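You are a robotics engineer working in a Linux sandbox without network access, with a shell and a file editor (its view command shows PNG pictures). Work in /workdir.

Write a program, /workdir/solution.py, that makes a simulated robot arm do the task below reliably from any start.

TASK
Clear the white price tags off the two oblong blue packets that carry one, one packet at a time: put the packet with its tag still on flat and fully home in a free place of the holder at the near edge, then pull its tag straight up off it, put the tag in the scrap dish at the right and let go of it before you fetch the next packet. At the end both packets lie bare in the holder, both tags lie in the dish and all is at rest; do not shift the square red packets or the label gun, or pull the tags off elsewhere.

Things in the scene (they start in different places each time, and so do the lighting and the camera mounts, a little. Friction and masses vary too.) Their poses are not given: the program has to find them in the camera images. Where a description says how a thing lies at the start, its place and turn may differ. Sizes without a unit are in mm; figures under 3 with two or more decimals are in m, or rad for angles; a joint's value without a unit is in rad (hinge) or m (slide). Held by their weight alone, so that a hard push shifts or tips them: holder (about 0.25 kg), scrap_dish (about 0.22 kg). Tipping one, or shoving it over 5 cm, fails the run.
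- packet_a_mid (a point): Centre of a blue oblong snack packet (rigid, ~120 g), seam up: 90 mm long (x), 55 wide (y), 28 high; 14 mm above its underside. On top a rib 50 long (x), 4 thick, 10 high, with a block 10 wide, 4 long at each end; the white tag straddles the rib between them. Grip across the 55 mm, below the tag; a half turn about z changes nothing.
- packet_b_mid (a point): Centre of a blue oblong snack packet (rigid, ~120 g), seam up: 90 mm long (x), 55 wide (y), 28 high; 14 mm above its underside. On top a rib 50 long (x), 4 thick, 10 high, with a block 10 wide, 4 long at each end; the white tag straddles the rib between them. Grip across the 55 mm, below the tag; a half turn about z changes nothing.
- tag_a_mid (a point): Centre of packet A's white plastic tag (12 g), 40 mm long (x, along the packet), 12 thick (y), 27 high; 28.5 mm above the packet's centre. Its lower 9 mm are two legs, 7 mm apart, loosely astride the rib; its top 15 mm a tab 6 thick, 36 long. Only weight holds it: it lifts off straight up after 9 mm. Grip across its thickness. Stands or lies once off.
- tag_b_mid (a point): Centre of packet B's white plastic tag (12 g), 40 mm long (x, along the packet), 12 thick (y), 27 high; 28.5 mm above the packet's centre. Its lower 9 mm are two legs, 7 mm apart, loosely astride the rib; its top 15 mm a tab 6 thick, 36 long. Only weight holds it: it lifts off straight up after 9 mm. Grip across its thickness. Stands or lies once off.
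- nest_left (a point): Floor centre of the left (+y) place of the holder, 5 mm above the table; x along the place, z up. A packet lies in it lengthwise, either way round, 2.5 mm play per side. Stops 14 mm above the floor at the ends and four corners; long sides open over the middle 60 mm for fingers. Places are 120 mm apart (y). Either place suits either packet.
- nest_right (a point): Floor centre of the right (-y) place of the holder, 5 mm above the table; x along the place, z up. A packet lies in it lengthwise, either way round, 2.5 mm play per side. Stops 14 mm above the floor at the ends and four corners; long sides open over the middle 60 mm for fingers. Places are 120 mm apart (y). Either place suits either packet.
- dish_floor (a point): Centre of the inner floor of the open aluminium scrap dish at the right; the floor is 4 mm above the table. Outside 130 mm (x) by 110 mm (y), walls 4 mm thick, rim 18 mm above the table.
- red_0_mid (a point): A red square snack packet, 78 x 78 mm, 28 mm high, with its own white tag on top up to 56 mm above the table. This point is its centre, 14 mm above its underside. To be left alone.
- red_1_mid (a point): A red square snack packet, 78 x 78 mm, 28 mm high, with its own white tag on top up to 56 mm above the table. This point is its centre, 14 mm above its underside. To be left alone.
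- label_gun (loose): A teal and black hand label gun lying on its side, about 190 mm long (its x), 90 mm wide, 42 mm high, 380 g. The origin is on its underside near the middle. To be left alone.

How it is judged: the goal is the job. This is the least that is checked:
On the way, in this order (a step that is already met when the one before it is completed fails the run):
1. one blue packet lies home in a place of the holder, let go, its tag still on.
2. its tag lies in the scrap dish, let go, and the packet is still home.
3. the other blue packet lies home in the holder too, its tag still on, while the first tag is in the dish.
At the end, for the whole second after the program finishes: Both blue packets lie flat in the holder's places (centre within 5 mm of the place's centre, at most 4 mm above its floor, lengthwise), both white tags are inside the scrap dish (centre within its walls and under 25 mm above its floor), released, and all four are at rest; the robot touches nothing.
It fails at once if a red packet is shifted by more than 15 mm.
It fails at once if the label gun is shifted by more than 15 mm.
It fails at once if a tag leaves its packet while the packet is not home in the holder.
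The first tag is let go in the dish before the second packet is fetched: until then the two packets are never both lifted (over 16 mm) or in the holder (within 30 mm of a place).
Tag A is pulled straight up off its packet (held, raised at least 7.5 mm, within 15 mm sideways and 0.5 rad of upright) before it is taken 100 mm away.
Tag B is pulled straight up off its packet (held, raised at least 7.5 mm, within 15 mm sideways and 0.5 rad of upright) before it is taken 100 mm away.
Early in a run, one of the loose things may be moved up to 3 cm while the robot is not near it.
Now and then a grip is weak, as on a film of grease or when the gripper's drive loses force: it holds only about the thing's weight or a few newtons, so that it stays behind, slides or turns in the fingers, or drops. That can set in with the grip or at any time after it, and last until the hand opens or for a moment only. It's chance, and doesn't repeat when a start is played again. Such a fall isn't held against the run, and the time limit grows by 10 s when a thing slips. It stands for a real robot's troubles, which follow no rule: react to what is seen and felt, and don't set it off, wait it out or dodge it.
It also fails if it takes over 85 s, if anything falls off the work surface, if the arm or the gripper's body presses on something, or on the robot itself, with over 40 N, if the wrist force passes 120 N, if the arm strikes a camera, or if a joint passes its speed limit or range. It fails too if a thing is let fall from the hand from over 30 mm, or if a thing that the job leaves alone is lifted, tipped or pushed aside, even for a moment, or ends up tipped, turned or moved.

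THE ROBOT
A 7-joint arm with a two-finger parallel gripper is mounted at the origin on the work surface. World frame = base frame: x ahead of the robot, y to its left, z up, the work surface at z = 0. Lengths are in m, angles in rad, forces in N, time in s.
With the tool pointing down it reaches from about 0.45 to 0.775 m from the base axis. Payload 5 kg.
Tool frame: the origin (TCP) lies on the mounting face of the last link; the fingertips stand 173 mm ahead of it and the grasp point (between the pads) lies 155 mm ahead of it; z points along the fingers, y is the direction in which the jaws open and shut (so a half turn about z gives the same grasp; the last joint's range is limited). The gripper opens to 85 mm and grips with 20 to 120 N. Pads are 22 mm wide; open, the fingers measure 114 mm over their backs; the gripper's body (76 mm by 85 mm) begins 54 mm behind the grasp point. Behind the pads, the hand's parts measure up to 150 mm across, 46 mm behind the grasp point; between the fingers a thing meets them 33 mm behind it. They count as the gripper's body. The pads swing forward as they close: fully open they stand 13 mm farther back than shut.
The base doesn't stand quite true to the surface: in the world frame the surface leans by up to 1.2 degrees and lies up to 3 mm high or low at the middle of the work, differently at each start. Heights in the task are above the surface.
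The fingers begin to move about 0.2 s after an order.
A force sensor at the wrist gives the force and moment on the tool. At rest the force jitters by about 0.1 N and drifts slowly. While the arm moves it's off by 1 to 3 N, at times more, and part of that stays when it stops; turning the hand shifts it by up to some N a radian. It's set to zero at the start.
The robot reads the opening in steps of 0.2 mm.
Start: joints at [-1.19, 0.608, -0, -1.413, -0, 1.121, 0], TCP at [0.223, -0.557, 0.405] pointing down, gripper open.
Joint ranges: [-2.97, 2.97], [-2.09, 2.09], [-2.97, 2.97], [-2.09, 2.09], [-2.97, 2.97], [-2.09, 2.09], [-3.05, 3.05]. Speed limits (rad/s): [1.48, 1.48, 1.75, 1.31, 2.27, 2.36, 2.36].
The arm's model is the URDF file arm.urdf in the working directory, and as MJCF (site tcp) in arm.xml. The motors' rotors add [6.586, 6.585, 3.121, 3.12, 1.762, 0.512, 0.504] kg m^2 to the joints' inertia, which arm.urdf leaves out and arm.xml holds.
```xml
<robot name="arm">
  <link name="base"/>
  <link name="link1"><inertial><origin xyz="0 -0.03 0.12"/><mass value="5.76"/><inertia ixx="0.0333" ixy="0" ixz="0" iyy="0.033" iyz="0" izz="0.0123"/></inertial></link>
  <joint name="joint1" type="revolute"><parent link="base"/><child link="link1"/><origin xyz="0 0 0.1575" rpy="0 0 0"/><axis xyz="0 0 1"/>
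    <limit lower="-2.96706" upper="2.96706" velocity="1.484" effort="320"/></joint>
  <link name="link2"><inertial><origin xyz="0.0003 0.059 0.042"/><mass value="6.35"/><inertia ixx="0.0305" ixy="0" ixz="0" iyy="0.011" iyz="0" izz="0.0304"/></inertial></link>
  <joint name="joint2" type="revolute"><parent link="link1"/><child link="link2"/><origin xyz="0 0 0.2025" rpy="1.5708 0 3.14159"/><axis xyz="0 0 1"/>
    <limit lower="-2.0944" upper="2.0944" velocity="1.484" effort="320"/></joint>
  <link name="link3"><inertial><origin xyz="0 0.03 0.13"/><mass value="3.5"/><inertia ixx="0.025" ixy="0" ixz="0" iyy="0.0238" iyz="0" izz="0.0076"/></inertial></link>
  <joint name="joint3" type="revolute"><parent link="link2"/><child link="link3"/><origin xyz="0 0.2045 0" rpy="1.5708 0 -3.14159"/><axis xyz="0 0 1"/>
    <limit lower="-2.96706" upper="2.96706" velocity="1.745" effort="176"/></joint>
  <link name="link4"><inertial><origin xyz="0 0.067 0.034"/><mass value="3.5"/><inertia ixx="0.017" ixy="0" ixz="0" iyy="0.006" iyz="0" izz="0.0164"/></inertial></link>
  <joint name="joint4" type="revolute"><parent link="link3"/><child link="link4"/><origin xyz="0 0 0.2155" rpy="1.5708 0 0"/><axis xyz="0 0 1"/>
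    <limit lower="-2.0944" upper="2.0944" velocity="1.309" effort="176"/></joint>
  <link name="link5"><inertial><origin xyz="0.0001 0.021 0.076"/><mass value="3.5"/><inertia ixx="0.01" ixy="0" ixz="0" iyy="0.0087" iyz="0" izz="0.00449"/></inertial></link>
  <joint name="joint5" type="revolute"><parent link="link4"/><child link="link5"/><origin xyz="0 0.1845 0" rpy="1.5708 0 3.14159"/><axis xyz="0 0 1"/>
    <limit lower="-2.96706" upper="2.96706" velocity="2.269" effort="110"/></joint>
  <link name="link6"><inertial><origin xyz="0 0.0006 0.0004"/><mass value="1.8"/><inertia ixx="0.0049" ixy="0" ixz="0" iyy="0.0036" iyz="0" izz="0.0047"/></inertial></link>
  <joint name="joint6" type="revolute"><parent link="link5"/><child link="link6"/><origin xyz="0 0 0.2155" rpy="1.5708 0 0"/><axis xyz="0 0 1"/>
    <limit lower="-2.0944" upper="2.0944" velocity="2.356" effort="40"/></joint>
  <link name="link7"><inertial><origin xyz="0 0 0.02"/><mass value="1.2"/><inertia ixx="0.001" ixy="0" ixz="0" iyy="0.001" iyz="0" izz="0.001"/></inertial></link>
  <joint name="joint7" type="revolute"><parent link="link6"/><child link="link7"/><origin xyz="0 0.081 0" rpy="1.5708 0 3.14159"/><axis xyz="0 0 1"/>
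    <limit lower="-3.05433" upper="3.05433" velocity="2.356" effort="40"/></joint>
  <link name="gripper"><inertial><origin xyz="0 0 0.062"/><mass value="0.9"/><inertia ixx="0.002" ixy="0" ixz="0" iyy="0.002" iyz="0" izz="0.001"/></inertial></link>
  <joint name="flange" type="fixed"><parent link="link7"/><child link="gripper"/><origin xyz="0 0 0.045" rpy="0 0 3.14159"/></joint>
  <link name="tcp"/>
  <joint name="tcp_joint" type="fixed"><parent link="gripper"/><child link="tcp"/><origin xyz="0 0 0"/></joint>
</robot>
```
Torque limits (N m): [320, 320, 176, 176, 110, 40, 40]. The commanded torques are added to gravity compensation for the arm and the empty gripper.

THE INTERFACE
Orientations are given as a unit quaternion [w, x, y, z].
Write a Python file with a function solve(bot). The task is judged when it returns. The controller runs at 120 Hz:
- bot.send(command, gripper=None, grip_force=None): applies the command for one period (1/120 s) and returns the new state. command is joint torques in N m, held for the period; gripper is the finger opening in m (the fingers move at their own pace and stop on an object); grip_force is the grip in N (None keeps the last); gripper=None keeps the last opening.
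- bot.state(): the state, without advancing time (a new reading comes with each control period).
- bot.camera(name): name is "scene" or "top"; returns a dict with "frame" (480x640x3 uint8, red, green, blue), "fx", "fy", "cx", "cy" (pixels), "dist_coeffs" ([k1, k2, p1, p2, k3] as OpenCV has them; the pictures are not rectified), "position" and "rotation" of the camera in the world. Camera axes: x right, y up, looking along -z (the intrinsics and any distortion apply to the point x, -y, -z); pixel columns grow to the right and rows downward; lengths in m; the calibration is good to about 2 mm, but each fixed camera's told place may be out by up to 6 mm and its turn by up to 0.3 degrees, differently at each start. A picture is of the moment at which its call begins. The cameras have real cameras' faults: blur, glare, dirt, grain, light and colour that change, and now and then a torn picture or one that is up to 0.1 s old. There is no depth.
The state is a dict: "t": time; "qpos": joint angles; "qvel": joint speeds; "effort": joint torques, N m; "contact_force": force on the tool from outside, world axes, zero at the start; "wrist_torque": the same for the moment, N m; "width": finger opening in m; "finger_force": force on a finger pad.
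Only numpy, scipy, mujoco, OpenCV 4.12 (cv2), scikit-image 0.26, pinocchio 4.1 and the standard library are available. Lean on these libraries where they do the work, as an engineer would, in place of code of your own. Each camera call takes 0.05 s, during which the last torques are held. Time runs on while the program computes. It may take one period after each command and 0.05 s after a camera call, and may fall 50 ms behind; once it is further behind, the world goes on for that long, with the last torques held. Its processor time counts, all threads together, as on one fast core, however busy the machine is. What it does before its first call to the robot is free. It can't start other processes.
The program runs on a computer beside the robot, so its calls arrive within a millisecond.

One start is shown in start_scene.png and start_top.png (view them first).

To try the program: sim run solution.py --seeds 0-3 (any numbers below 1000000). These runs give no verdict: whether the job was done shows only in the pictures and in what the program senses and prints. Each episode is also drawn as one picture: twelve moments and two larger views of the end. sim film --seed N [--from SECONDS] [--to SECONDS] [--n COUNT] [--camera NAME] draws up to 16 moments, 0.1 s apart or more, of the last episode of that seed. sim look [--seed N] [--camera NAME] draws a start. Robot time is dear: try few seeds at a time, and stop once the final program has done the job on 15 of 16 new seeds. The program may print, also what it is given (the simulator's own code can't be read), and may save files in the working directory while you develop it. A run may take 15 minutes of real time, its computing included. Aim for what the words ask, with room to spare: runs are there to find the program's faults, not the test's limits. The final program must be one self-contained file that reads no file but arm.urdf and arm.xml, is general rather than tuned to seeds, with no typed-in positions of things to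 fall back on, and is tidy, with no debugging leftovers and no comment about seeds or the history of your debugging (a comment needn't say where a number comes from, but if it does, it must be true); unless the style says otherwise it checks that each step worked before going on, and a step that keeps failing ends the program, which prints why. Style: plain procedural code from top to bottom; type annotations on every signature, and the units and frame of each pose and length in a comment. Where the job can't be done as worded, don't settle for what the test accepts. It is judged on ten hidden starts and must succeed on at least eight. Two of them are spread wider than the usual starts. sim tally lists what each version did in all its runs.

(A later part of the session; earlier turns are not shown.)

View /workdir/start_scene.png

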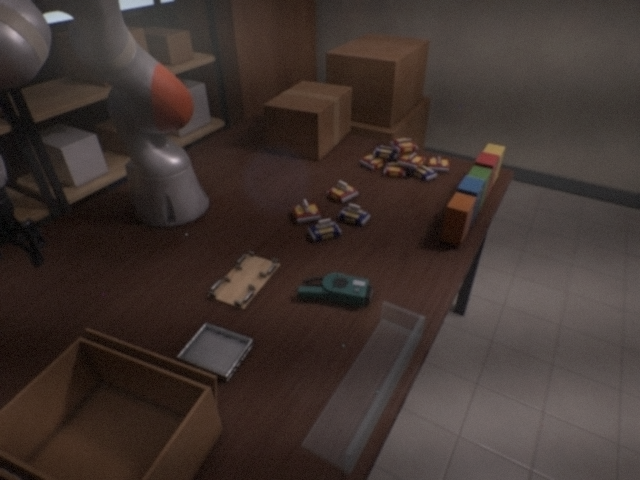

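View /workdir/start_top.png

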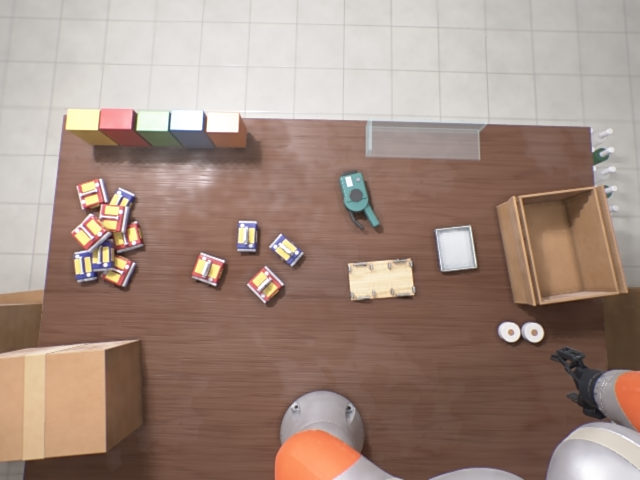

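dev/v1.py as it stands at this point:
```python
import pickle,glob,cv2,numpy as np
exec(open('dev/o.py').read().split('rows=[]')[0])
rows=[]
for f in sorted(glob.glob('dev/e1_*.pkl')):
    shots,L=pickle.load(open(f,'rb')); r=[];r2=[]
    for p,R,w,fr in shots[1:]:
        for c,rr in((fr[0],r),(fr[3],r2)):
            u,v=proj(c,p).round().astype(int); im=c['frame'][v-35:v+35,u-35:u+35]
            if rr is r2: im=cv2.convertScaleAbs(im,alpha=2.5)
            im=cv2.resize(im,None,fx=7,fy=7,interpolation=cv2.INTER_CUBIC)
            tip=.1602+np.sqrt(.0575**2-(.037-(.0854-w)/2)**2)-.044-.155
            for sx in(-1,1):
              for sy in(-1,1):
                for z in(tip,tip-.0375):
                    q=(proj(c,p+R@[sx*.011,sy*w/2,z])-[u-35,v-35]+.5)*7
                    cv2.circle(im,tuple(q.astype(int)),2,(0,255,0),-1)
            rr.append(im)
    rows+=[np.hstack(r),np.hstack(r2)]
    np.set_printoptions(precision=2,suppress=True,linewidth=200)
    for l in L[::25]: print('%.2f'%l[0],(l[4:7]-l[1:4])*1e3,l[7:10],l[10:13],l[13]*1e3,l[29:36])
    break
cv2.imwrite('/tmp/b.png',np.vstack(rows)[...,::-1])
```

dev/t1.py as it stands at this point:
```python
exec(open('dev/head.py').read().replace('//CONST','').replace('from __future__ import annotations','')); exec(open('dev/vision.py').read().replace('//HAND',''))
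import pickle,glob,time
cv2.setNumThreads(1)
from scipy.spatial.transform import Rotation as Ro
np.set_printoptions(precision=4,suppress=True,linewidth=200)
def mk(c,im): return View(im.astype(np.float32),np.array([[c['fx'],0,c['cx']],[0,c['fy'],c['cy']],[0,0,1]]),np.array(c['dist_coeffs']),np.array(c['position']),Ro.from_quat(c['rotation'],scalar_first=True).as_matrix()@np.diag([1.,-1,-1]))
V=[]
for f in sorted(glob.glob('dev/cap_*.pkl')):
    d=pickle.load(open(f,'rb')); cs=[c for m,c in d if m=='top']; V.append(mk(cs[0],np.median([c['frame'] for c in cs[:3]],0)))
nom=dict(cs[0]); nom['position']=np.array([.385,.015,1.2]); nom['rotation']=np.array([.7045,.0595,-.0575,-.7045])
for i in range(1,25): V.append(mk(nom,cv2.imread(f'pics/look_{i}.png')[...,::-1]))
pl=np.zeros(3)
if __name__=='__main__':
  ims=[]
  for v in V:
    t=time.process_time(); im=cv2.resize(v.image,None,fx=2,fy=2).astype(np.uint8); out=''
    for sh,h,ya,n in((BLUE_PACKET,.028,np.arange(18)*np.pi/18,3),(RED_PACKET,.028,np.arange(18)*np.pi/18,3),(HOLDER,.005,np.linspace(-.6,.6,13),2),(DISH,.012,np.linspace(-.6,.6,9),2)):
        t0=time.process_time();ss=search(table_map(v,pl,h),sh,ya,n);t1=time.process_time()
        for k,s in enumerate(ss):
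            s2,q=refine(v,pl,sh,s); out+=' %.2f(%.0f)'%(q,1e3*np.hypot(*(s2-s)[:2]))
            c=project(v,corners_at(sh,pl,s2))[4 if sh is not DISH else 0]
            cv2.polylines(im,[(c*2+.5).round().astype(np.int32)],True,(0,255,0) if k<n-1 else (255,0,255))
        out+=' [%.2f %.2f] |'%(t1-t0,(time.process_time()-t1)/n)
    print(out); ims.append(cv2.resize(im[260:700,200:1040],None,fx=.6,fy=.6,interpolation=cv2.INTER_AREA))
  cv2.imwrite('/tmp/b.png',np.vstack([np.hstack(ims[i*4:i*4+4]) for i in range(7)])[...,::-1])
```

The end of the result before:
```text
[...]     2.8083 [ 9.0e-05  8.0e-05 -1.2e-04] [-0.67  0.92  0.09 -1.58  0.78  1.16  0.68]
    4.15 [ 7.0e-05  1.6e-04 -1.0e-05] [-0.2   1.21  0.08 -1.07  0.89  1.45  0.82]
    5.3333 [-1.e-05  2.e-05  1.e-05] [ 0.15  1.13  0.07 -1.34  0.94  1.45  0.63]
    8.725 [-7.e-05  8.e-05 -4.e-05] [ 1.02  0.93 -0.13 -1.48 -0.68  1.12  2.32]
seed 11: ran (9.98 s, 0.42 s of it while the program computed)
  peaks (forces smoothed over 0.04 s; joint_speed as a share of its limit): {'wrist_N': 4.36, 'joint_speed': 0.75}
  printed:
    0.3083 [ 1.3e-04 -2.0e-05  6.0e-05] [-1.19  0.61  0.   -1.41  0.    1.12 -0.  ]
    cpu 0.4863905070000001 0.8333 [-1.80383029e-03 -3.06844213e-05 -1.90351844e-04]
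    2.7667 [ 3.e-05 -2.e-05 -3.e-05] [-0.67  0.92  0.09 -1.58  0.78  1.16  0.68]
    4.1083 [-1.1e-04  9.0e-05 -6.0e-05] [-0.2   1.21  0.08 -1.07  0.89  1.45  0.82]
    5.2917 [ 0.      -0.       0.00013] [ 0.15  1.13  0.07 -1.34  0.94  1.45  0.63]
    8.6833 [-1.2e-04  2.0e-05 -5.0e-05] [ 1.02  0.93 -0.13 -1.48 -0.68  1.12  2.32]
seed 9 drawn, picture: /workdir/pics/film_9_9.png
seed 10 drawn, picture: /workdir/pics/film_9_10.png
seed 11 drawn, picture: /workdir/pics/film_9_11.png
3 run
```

```bash
cd /workdir; cat > dev/t2.py <<'E'
exec(open('dev/t1.py').read().split('V=[]')[0])
def link(a,b,th,dep,paint):
    a=np.array(a,float);b=np.array(b,float);d=b-a;L=np.hypot(*d);d/=L
    R=np.array([[0,0,1],[d[0],-d[1],0],[d[1],d[0],0]])
    m=np.r_[0,(a+b)/2]/1000
    sh=block(0,0,L,th,-dep/2,dep/2,paint,paint); sh.append((sh[-1][0][::-1]*[1,1,-1],paint))
    return [(c@R.T+m,paint) for c,_ in sh]
G0=np.array([13.2,-83,32.5,-27,11,38, 61.4,-82,50.5,-33,12,26, 52,-35,29,-25,11,24, 28.7,15.4,7.5, -66,80,60.])
def hand(g):
    sh=[]
    for s in(-1,1):
        for k in range(3):
            y0,z0,y1,z1,th,dep=g[6*k:6*k+6]; sh+=link((s*y0,z0),(s*y1,z1),th,dep,'link')
    sh+=link((0,-95),(0,g[21]),g[22],g[23],'link')
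    for s in(-1,1):
        p=link((s*g[18],-22),(s*g[18],g[19]),g[20],22,'link'); sh+=[(c,'pad' if i>=4 else 'link') for i,(c,_) in enumerate(p)]
    return sh
D=[]
for f in sorted(glob.glob('dev/e2_*.pkl'))+sorted(glob.glob('dev/e1_*.pkl')):
    d=pickle.load(open(f,'rb'))
    if 'e1' in f: d=[(p,R,w,mk(fr[0],fr[0]['frame']).__dict__) for p,R,w,fr in d[0][:4]]
    D.append([(p,R,View(**v)) for p,R,w,v in d])
if __name__=='__main__':
  rows=[]
  for d in D:
    r=[]
    for p,R,v in d[1:]:
        sh=hand(G0); px=project(v,np.array([c for c,_ in sh])@R.T+p)
        s,q=fit_picture(v,sh,lambda s:px+s,2,backdrop=d[0][2].image); print(s,q)
        u,w=(px.mean((0,1))).round().astype(int)
        im=cv2.resize(v.image[w-32:w+32,u-32:u+32],None,fx=7,fy=7,interpolation=cv2.INTER_CUBIC).clip(0,255).astype(np.uint8)
        m=np.zeros(im.shape[:2],np.uint8)
        for c in px: cv2.fillConvexPoly(m,((c+s-[u-32,w-32]+.5)*7-.5).round().astype(np.int32),1)
        cv2.drawContours(im,cv2.findContours(m,cv2.RETR_LIST,1)[0],-1,(0,255,0)); r.append(im)
    while len(r)<4:r.append(0*im)
    rows.append(np.hstack(r)); print()
  cv2.imwrite('/tmp/b.png',np.vstack(rows)[...,::-1])
E
export OMP_NUM_THREADS=1 OPENBLAS_NUM_THREADS=1; python3 dev/t2.py
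```

View /tmp/b.png

```text
[1.7382 1.8632] 0.523733103577855
[1.1251 2.3885] 0.6322084255756879
[0.613  1.8441] 0.6494624346965676
[-1.8143  2.6561] 0.7906596856748496

[-0.6707 -1.8981] 0.41640049549799096
[ 0.3066 -2.7939] 0.516796456794035
[-0.6237 -3.6188] 0.2209631792989415
[-2.693  -2.4403] 0.5695115142057958

[1.7888 0.3856] 0.7513245191437078
[ 1.6261 -0.1495] 0.699961940243279
[ 1.6775 -1.4584] 0.71852508660163
[-1.1802  0.1785] 0.7103710764513291

[ 0.4526 -0.7712] 0.874328398322359
[ 0.8834 -1.5352] 0.5517170521653787
[-2.7134 -1.659 ] 0.4979168233851259

[-1.7274  1.7354] 0.8660428907132884
[-1.4395  1.2996] 0.5455134892162287
[-4.3895  2.2285] 0.7455483945049807
```

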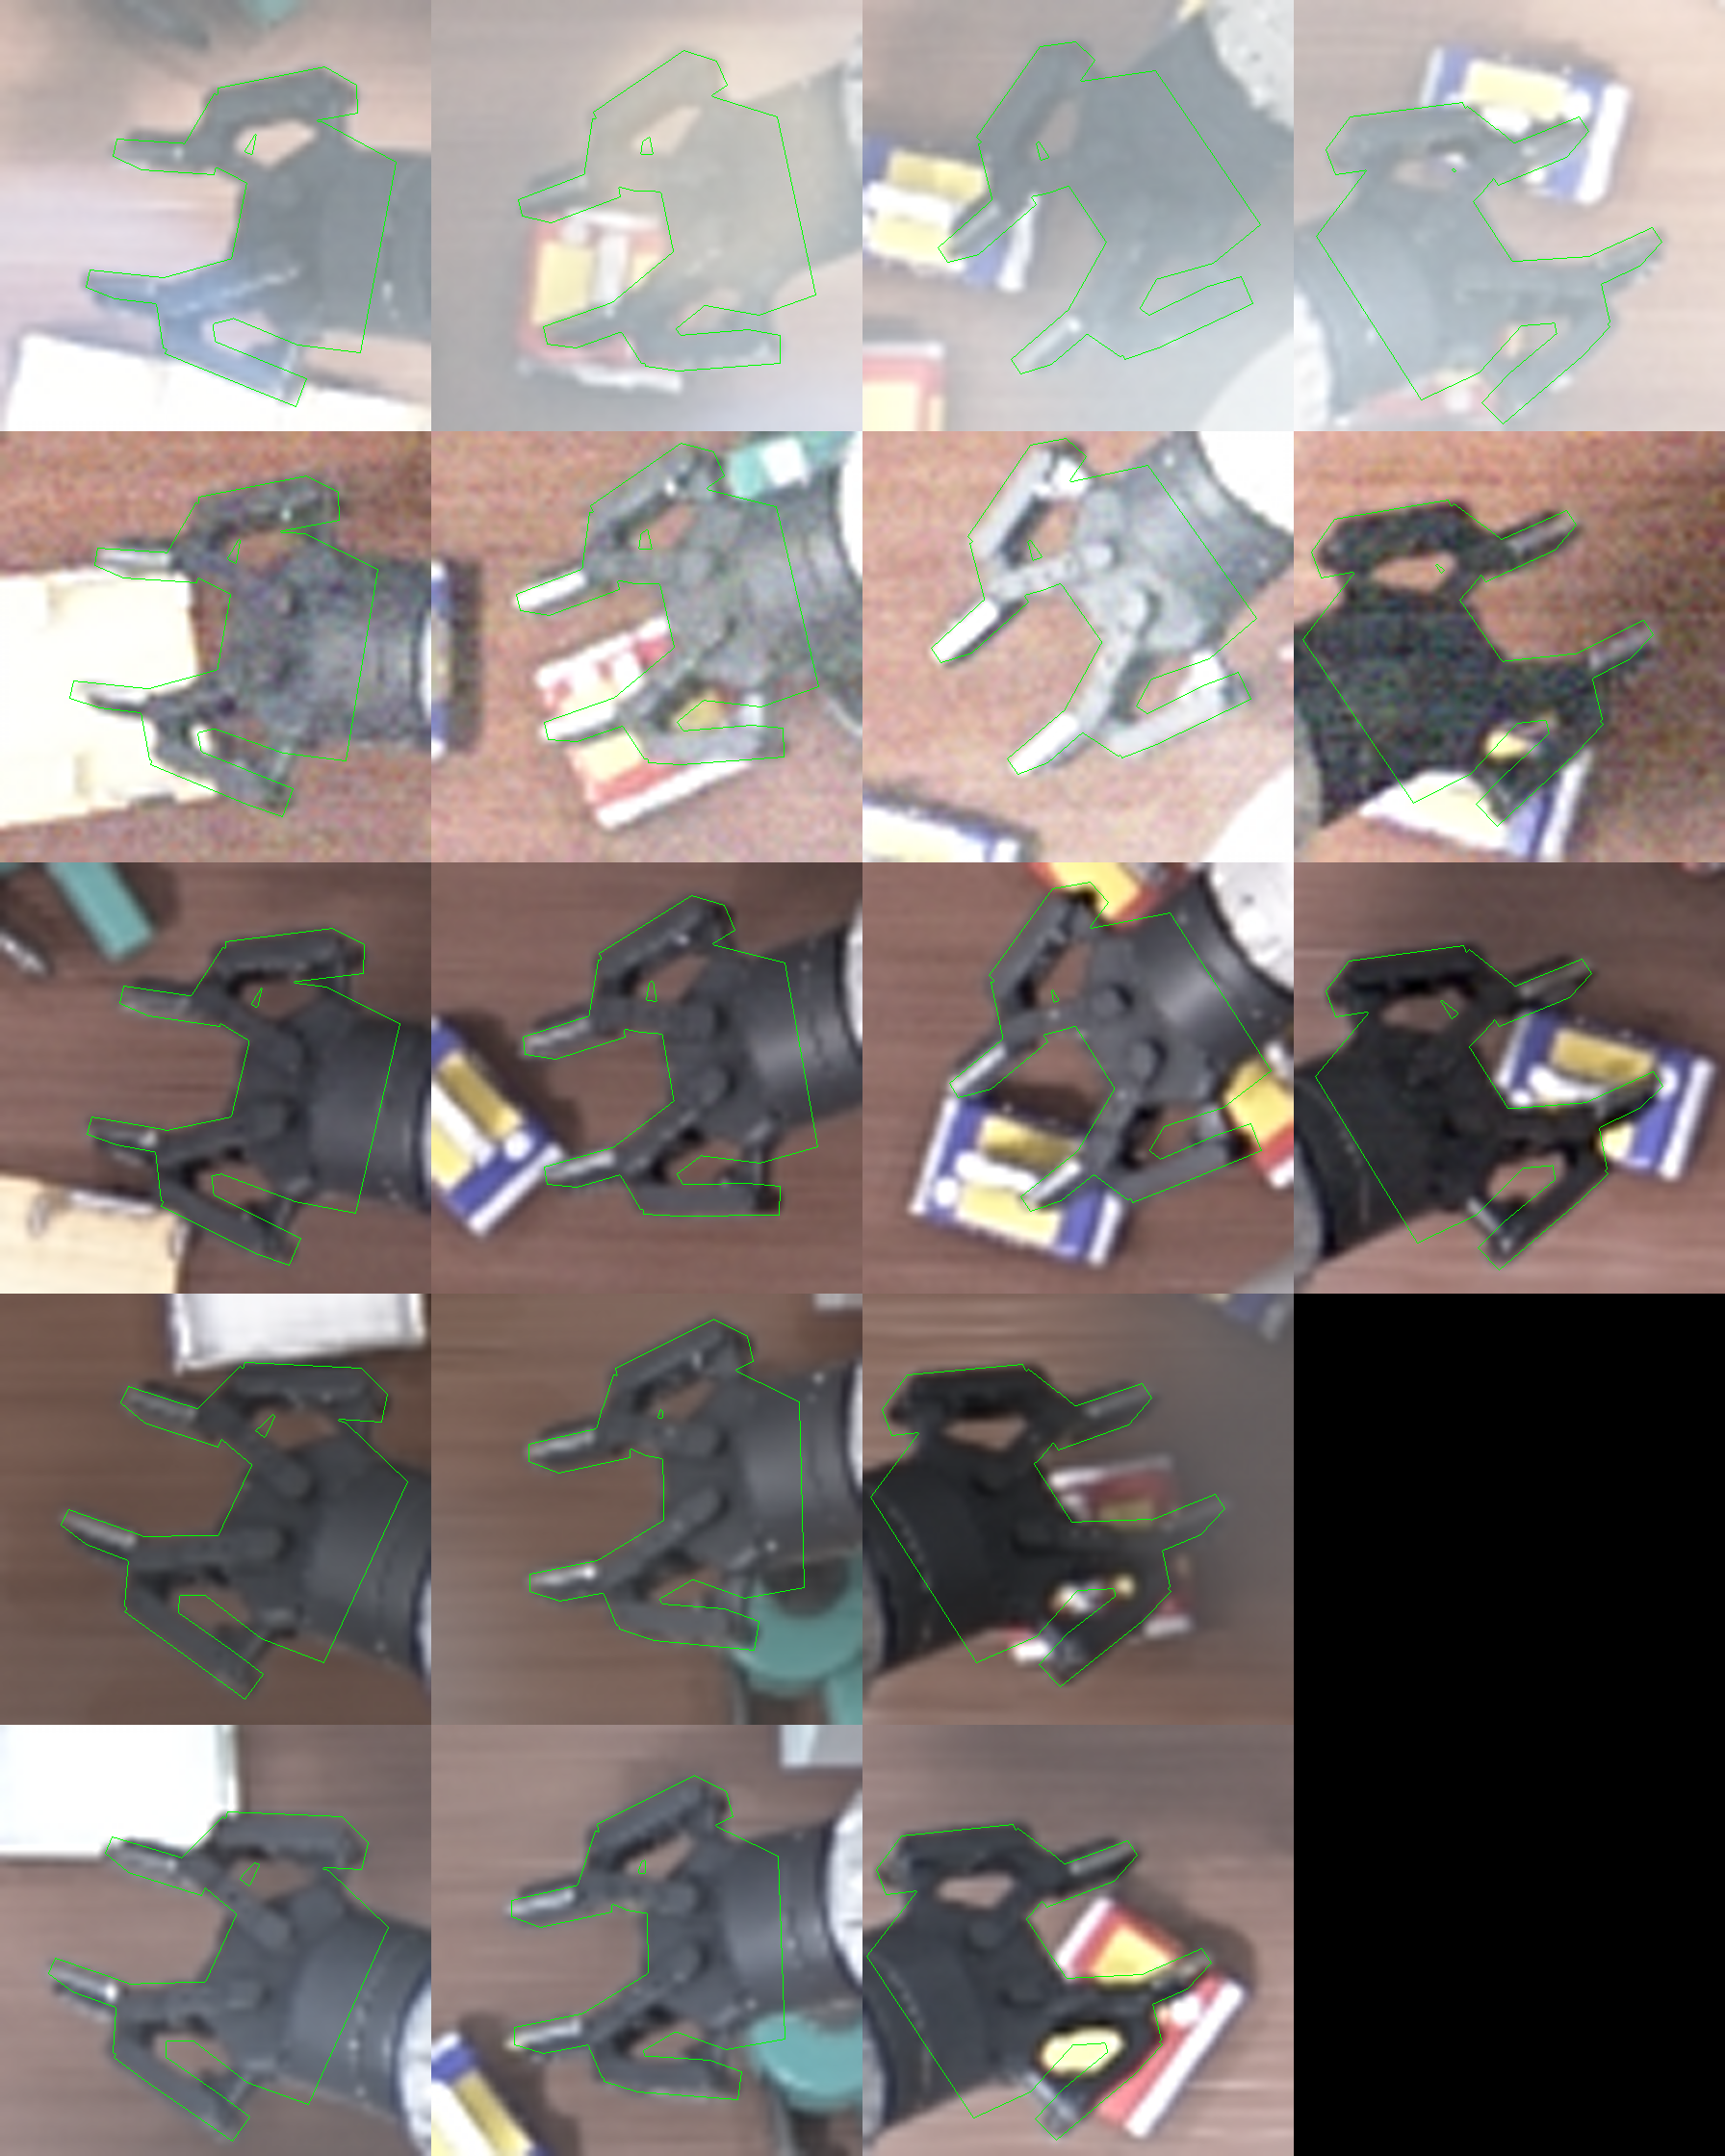

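```bash
cd /workdir; cat > dev/t3.py <<'E'
exec(open('dev/t2.py').read().split("if __name__")[0])
G0=np.array([13.2,-83,32.5,-27,11,38, 61.4,-84,50.5,-33,12,26, 52,-35,29,-25,11,24, 30,-89,64,-81,12,20, -66,60,30., 76,60, 28.7,7.5,15.4])
def hand(g):
    sh=link((0,-130),(0,-84),g[27],g[28],'body')+link((0,-84),(0,g[24]),g[25],g[26],'link')
    for s in(-1,1):
        for k in range(4):
            y0,z0,y1,z1,th,dep=g[6*k:6*k+6]; sh+=link((s*y0,z0),(s*y1,z1),th,dep,'link')
    for s in(-1,1):
        p=link((s*g[29],-22),(s*g[29],g[31]),g[30],22,'link'); sh+=[(c,'pad' if i>=4 else 'link') for i,(c,_) in enumerate(p)]
    return sh
def corr(v,c): return replace(v,pos=v.pos+c[:3]*.003,rot=pin.exp3(c[3:]*.0025)@v.rot)
paints=np.unique([p for _,p in hand(G0)],return_inverse=True)[1]+1
def prep(p,R,v,bg,c):
    px=project(corr(v,c),np.array([c for c,_ in hand(G0)])@R.T+p); low=np.floor(px.min((0,1))).astype(int)-8; high=np.ceil(px.max((0,1))).astype(int)+9
    used=cv2.dilate((coverage(px-low,paints,high-low)[...,0]<.5).astype(np.uint8),cv2.getStructuringElement(2,(11,11)))
    hid=np.array([[x,y,z] for x in(-.04,.04) for y in(-.09,.09) for z in(-.115,-.2)])@R.T+p
    cv2.fillConvexPoly(used,cv2.convexHull(np.round(project(v,hid)-low).astype(np.int32)),0)
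    r,cc=np.nonzero(used); w=np.s_[low[1]:high[1],low[0]:high[0]]
    seen=cv2.GaussianBlur(v.image[w],(0,0),.8)[r,cc]; b=cv2.GaussianBlur(bg[w],(0,0),.8)[r,cc]/100
    sl=np.c_[r-r.mean(),cc-cc.mean()]/30
    def f(own,c):
        sh=coverage(project(corr(v,c),own@R.T+p)-low,paints,high-low)[r,cc]
        B=np.hstack([sh,sl,sh[:,:1]*sl,sh[:,:1]*b]); return ((B@np.linalg.solve(B.T@B+.01*np.eye(B.shape[1]),B.T@seen)-seen)/seen.std(0).mean()).ravel()
    return f
C=np.zeros((len(D),6)); g=G0.copy()
F=[[prep(p,R,v,d[0][2].image,c) for p,R,v in d[1:]] for d,c in zip(D,C)]
own=lambda g:np.array([c for c,_ in hand(g)])
def allres(g,C): 
    o=own(g); return [np.concatenate([f(o,c) for f in fs]) for fs,c in zip(F,C)]
free=[i for i in range(len(g)) if i!=31]
for it in range(14):
    r=np.concatenate(allres(g,C)); w=(1+(r/.3)**2)**-.25; J=[]
    fg=free if it>3 else []
    for i in fg:
        e=np.zeros(len(g));e[i]=1.; J.append((np.concatenate(allres(g+e,C))-np.concatenate(allres(g-e,C)))/2)
    for i in range(6):
        e=np.zeros(6);e[i]=.3 if i!=2 and i!=5 else 1; d=[(a-b)/2/e[i] for a,b in zip(allres(g,C+e),allres(g,C-e))]
        for k in range(len(D)): J.append(np.concatenate([x if j==k else 0*x for j,x in enumerate(d)]))
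    J=np.array(J).T*w[:,None]; lam=np.r_[np.full(len(fg),.15),np.full(C.size,1.)]; x0=np.r_[(g-G0)[fg],C.T.ravel()]
    dx=-np.linalg.solve(J.T@J+np.diag(lam),J.T@(r*w)+lam*x0)
    g[fg]+=dx[:len(fg)]; C+=dx[len(fg):].reshape(6,-1).T; print(it,r.std(),flush=True)
print(g[:24].reshape(4,6).round(1),g[24:].round(1));print(C)
rows=[]
for d,c in zip(D,C):
    r=[]
    for p,R,v in d[1:]:
        sh=hand(g); px=project(corr(v,c),own(g)@R.T+p); px0=project(v,own(g)@R.T+p)
        hid=np.array([[x,y,z] for x in(-.04,.04) for y in(-.09,.09) for z in(-.115,-.2)])@R.T+p
        s,q=fit_picture(v,sh,lambda s:px0+s,2,hid,backdrop=d[0][2].image); print(s,(px-px0).mean((0,1))-s,q)
        u,w=(px.mean((0,1))).round().astype(int)
        im=cv2.resize(v.image[w-32:w+32,u-32:u+32],None,fx=6,fy=6,interpolation=cv2.INTER_CUBIC).clip(0,255).astype(np.uint8)
        m=np.zeros(im.shape[:2],np.uint8)
        for k in px: cv2.fillConvexPoly(m,((k-[u-32,w-32]+.5)*6-.5).round().astype(np.int32),1)
        cv2.drawContours(im,cv2.findContours(m,cv2.RETR_LIST,1)[0],-1,(0,255,0)); r.append(im)
    while len(r)<4:r.append(0*im)
    rows.append(np.hstack(r)); print()
cv2.imwrite('/tmp/b.png',np.vstack(rows)[...,::-1])
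E
export OMP_NUM_THREADS=1 OPENBLAS_NUM_THREADS=1; time python3 dev/t3.py
```

View /tmp/b.png

```text
0 0.5748347952904299
1 0.5320672544578555
2 0.49424915670358377
3 0.4695838450826827
4 0.4568249194596022
5 0.4274840331899458
6 0.41654401385691797
7 0.41353617226999795
8 0.41232952801798073
9 0.4108525900702782
10 0.40999594142121076
11 0.4097002235502489
12 0.40981208024313887
13 0.4090998042879001
[[ 11.4 -84.7  32.5 -30.7  10.   30.4]
 [ 60.9 -84.6  49.7 -32.2   9.6  26.7]
 [ 42.4 -37.4  31.7 -16.   11.6  16.1]
 [ 24.6 -94.6  59.3 -72.9   8.7  12.7]] [-57.6  57.9  26.7  76.6  59.3  29.3   7.3  15.4]
[[ 0.5742  0.8112 -0.0922 -0.6651 -1.5909 -1.1732]
 [-1.0057  0.2265 -0.8298 -1.0816  1.1721  2.0283]
 [-1.3399 -0.5758 -0.22    1.003  -1.5199  1.8091]
 [-1.1218  0.6172 -0.9258 -1.0718  0.1001  1.6317]
 [ 0.0994 -1.5714 -0.0681 -1.1097 -1.5841 -0.063 ]]
[-0.0331  1.8715] [0.1635 0.1068] 0.8043939921306591
[0.7481 2.1944] [-0.7962 -0.0218] 0.733018960943601
[-0.0552  2.5988] [ 0.0531 -0.1908] 0.7719554633650985
[-0.5134  2.4231] [0.5033 0.1006] 0.8472515948628027

[-1.0517 -2.3419] [0.5155 0.3997] 0.37699781417110123
[-0.0432 -2.5301] [-0.3857  0.0451] 0.7106635901362091
[-1.0645 -2.9985] [0.184  0.2093] 0.3174978069311355
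[-1.0935 -2.8575] [ 0.0543 -0.0683] 0.865945819769917

[0.5229 0.2006] [0.006  0.0819] 0.8612542923867431
[ 1.0166 -0.011 ] [-0.2953 -0.0344] 0.8503925432881476
[ 0.7624 -0.57  ] [-0.2364  0.1731] 0.8146713794052001
[ 0.1573 -0.5222] [ 0.3005 -0.0318] 0.8774225308093766

[-0.2083 -0.9957] [0.1076 0.0321] 0.9133248249638205
[ 0.3009 -1.4877] [-0.1724  0.0234] 0.6731774541799788
[-0.7427 -2.0388] [0.1323 0.0101] 0.8382105235302861

[-2.8016  1.6366] [0.031  0.0843] 0.8989215526274325
[-2.6993  1.7506] [ 0.0075 -0.0409] 0.7211674316839845
[-2.9205  1.7205] [-0.0058 -0.0283] 0.940502204490929


real	0m30.302s
user	0m29.499s
sys	0m0.674s
```

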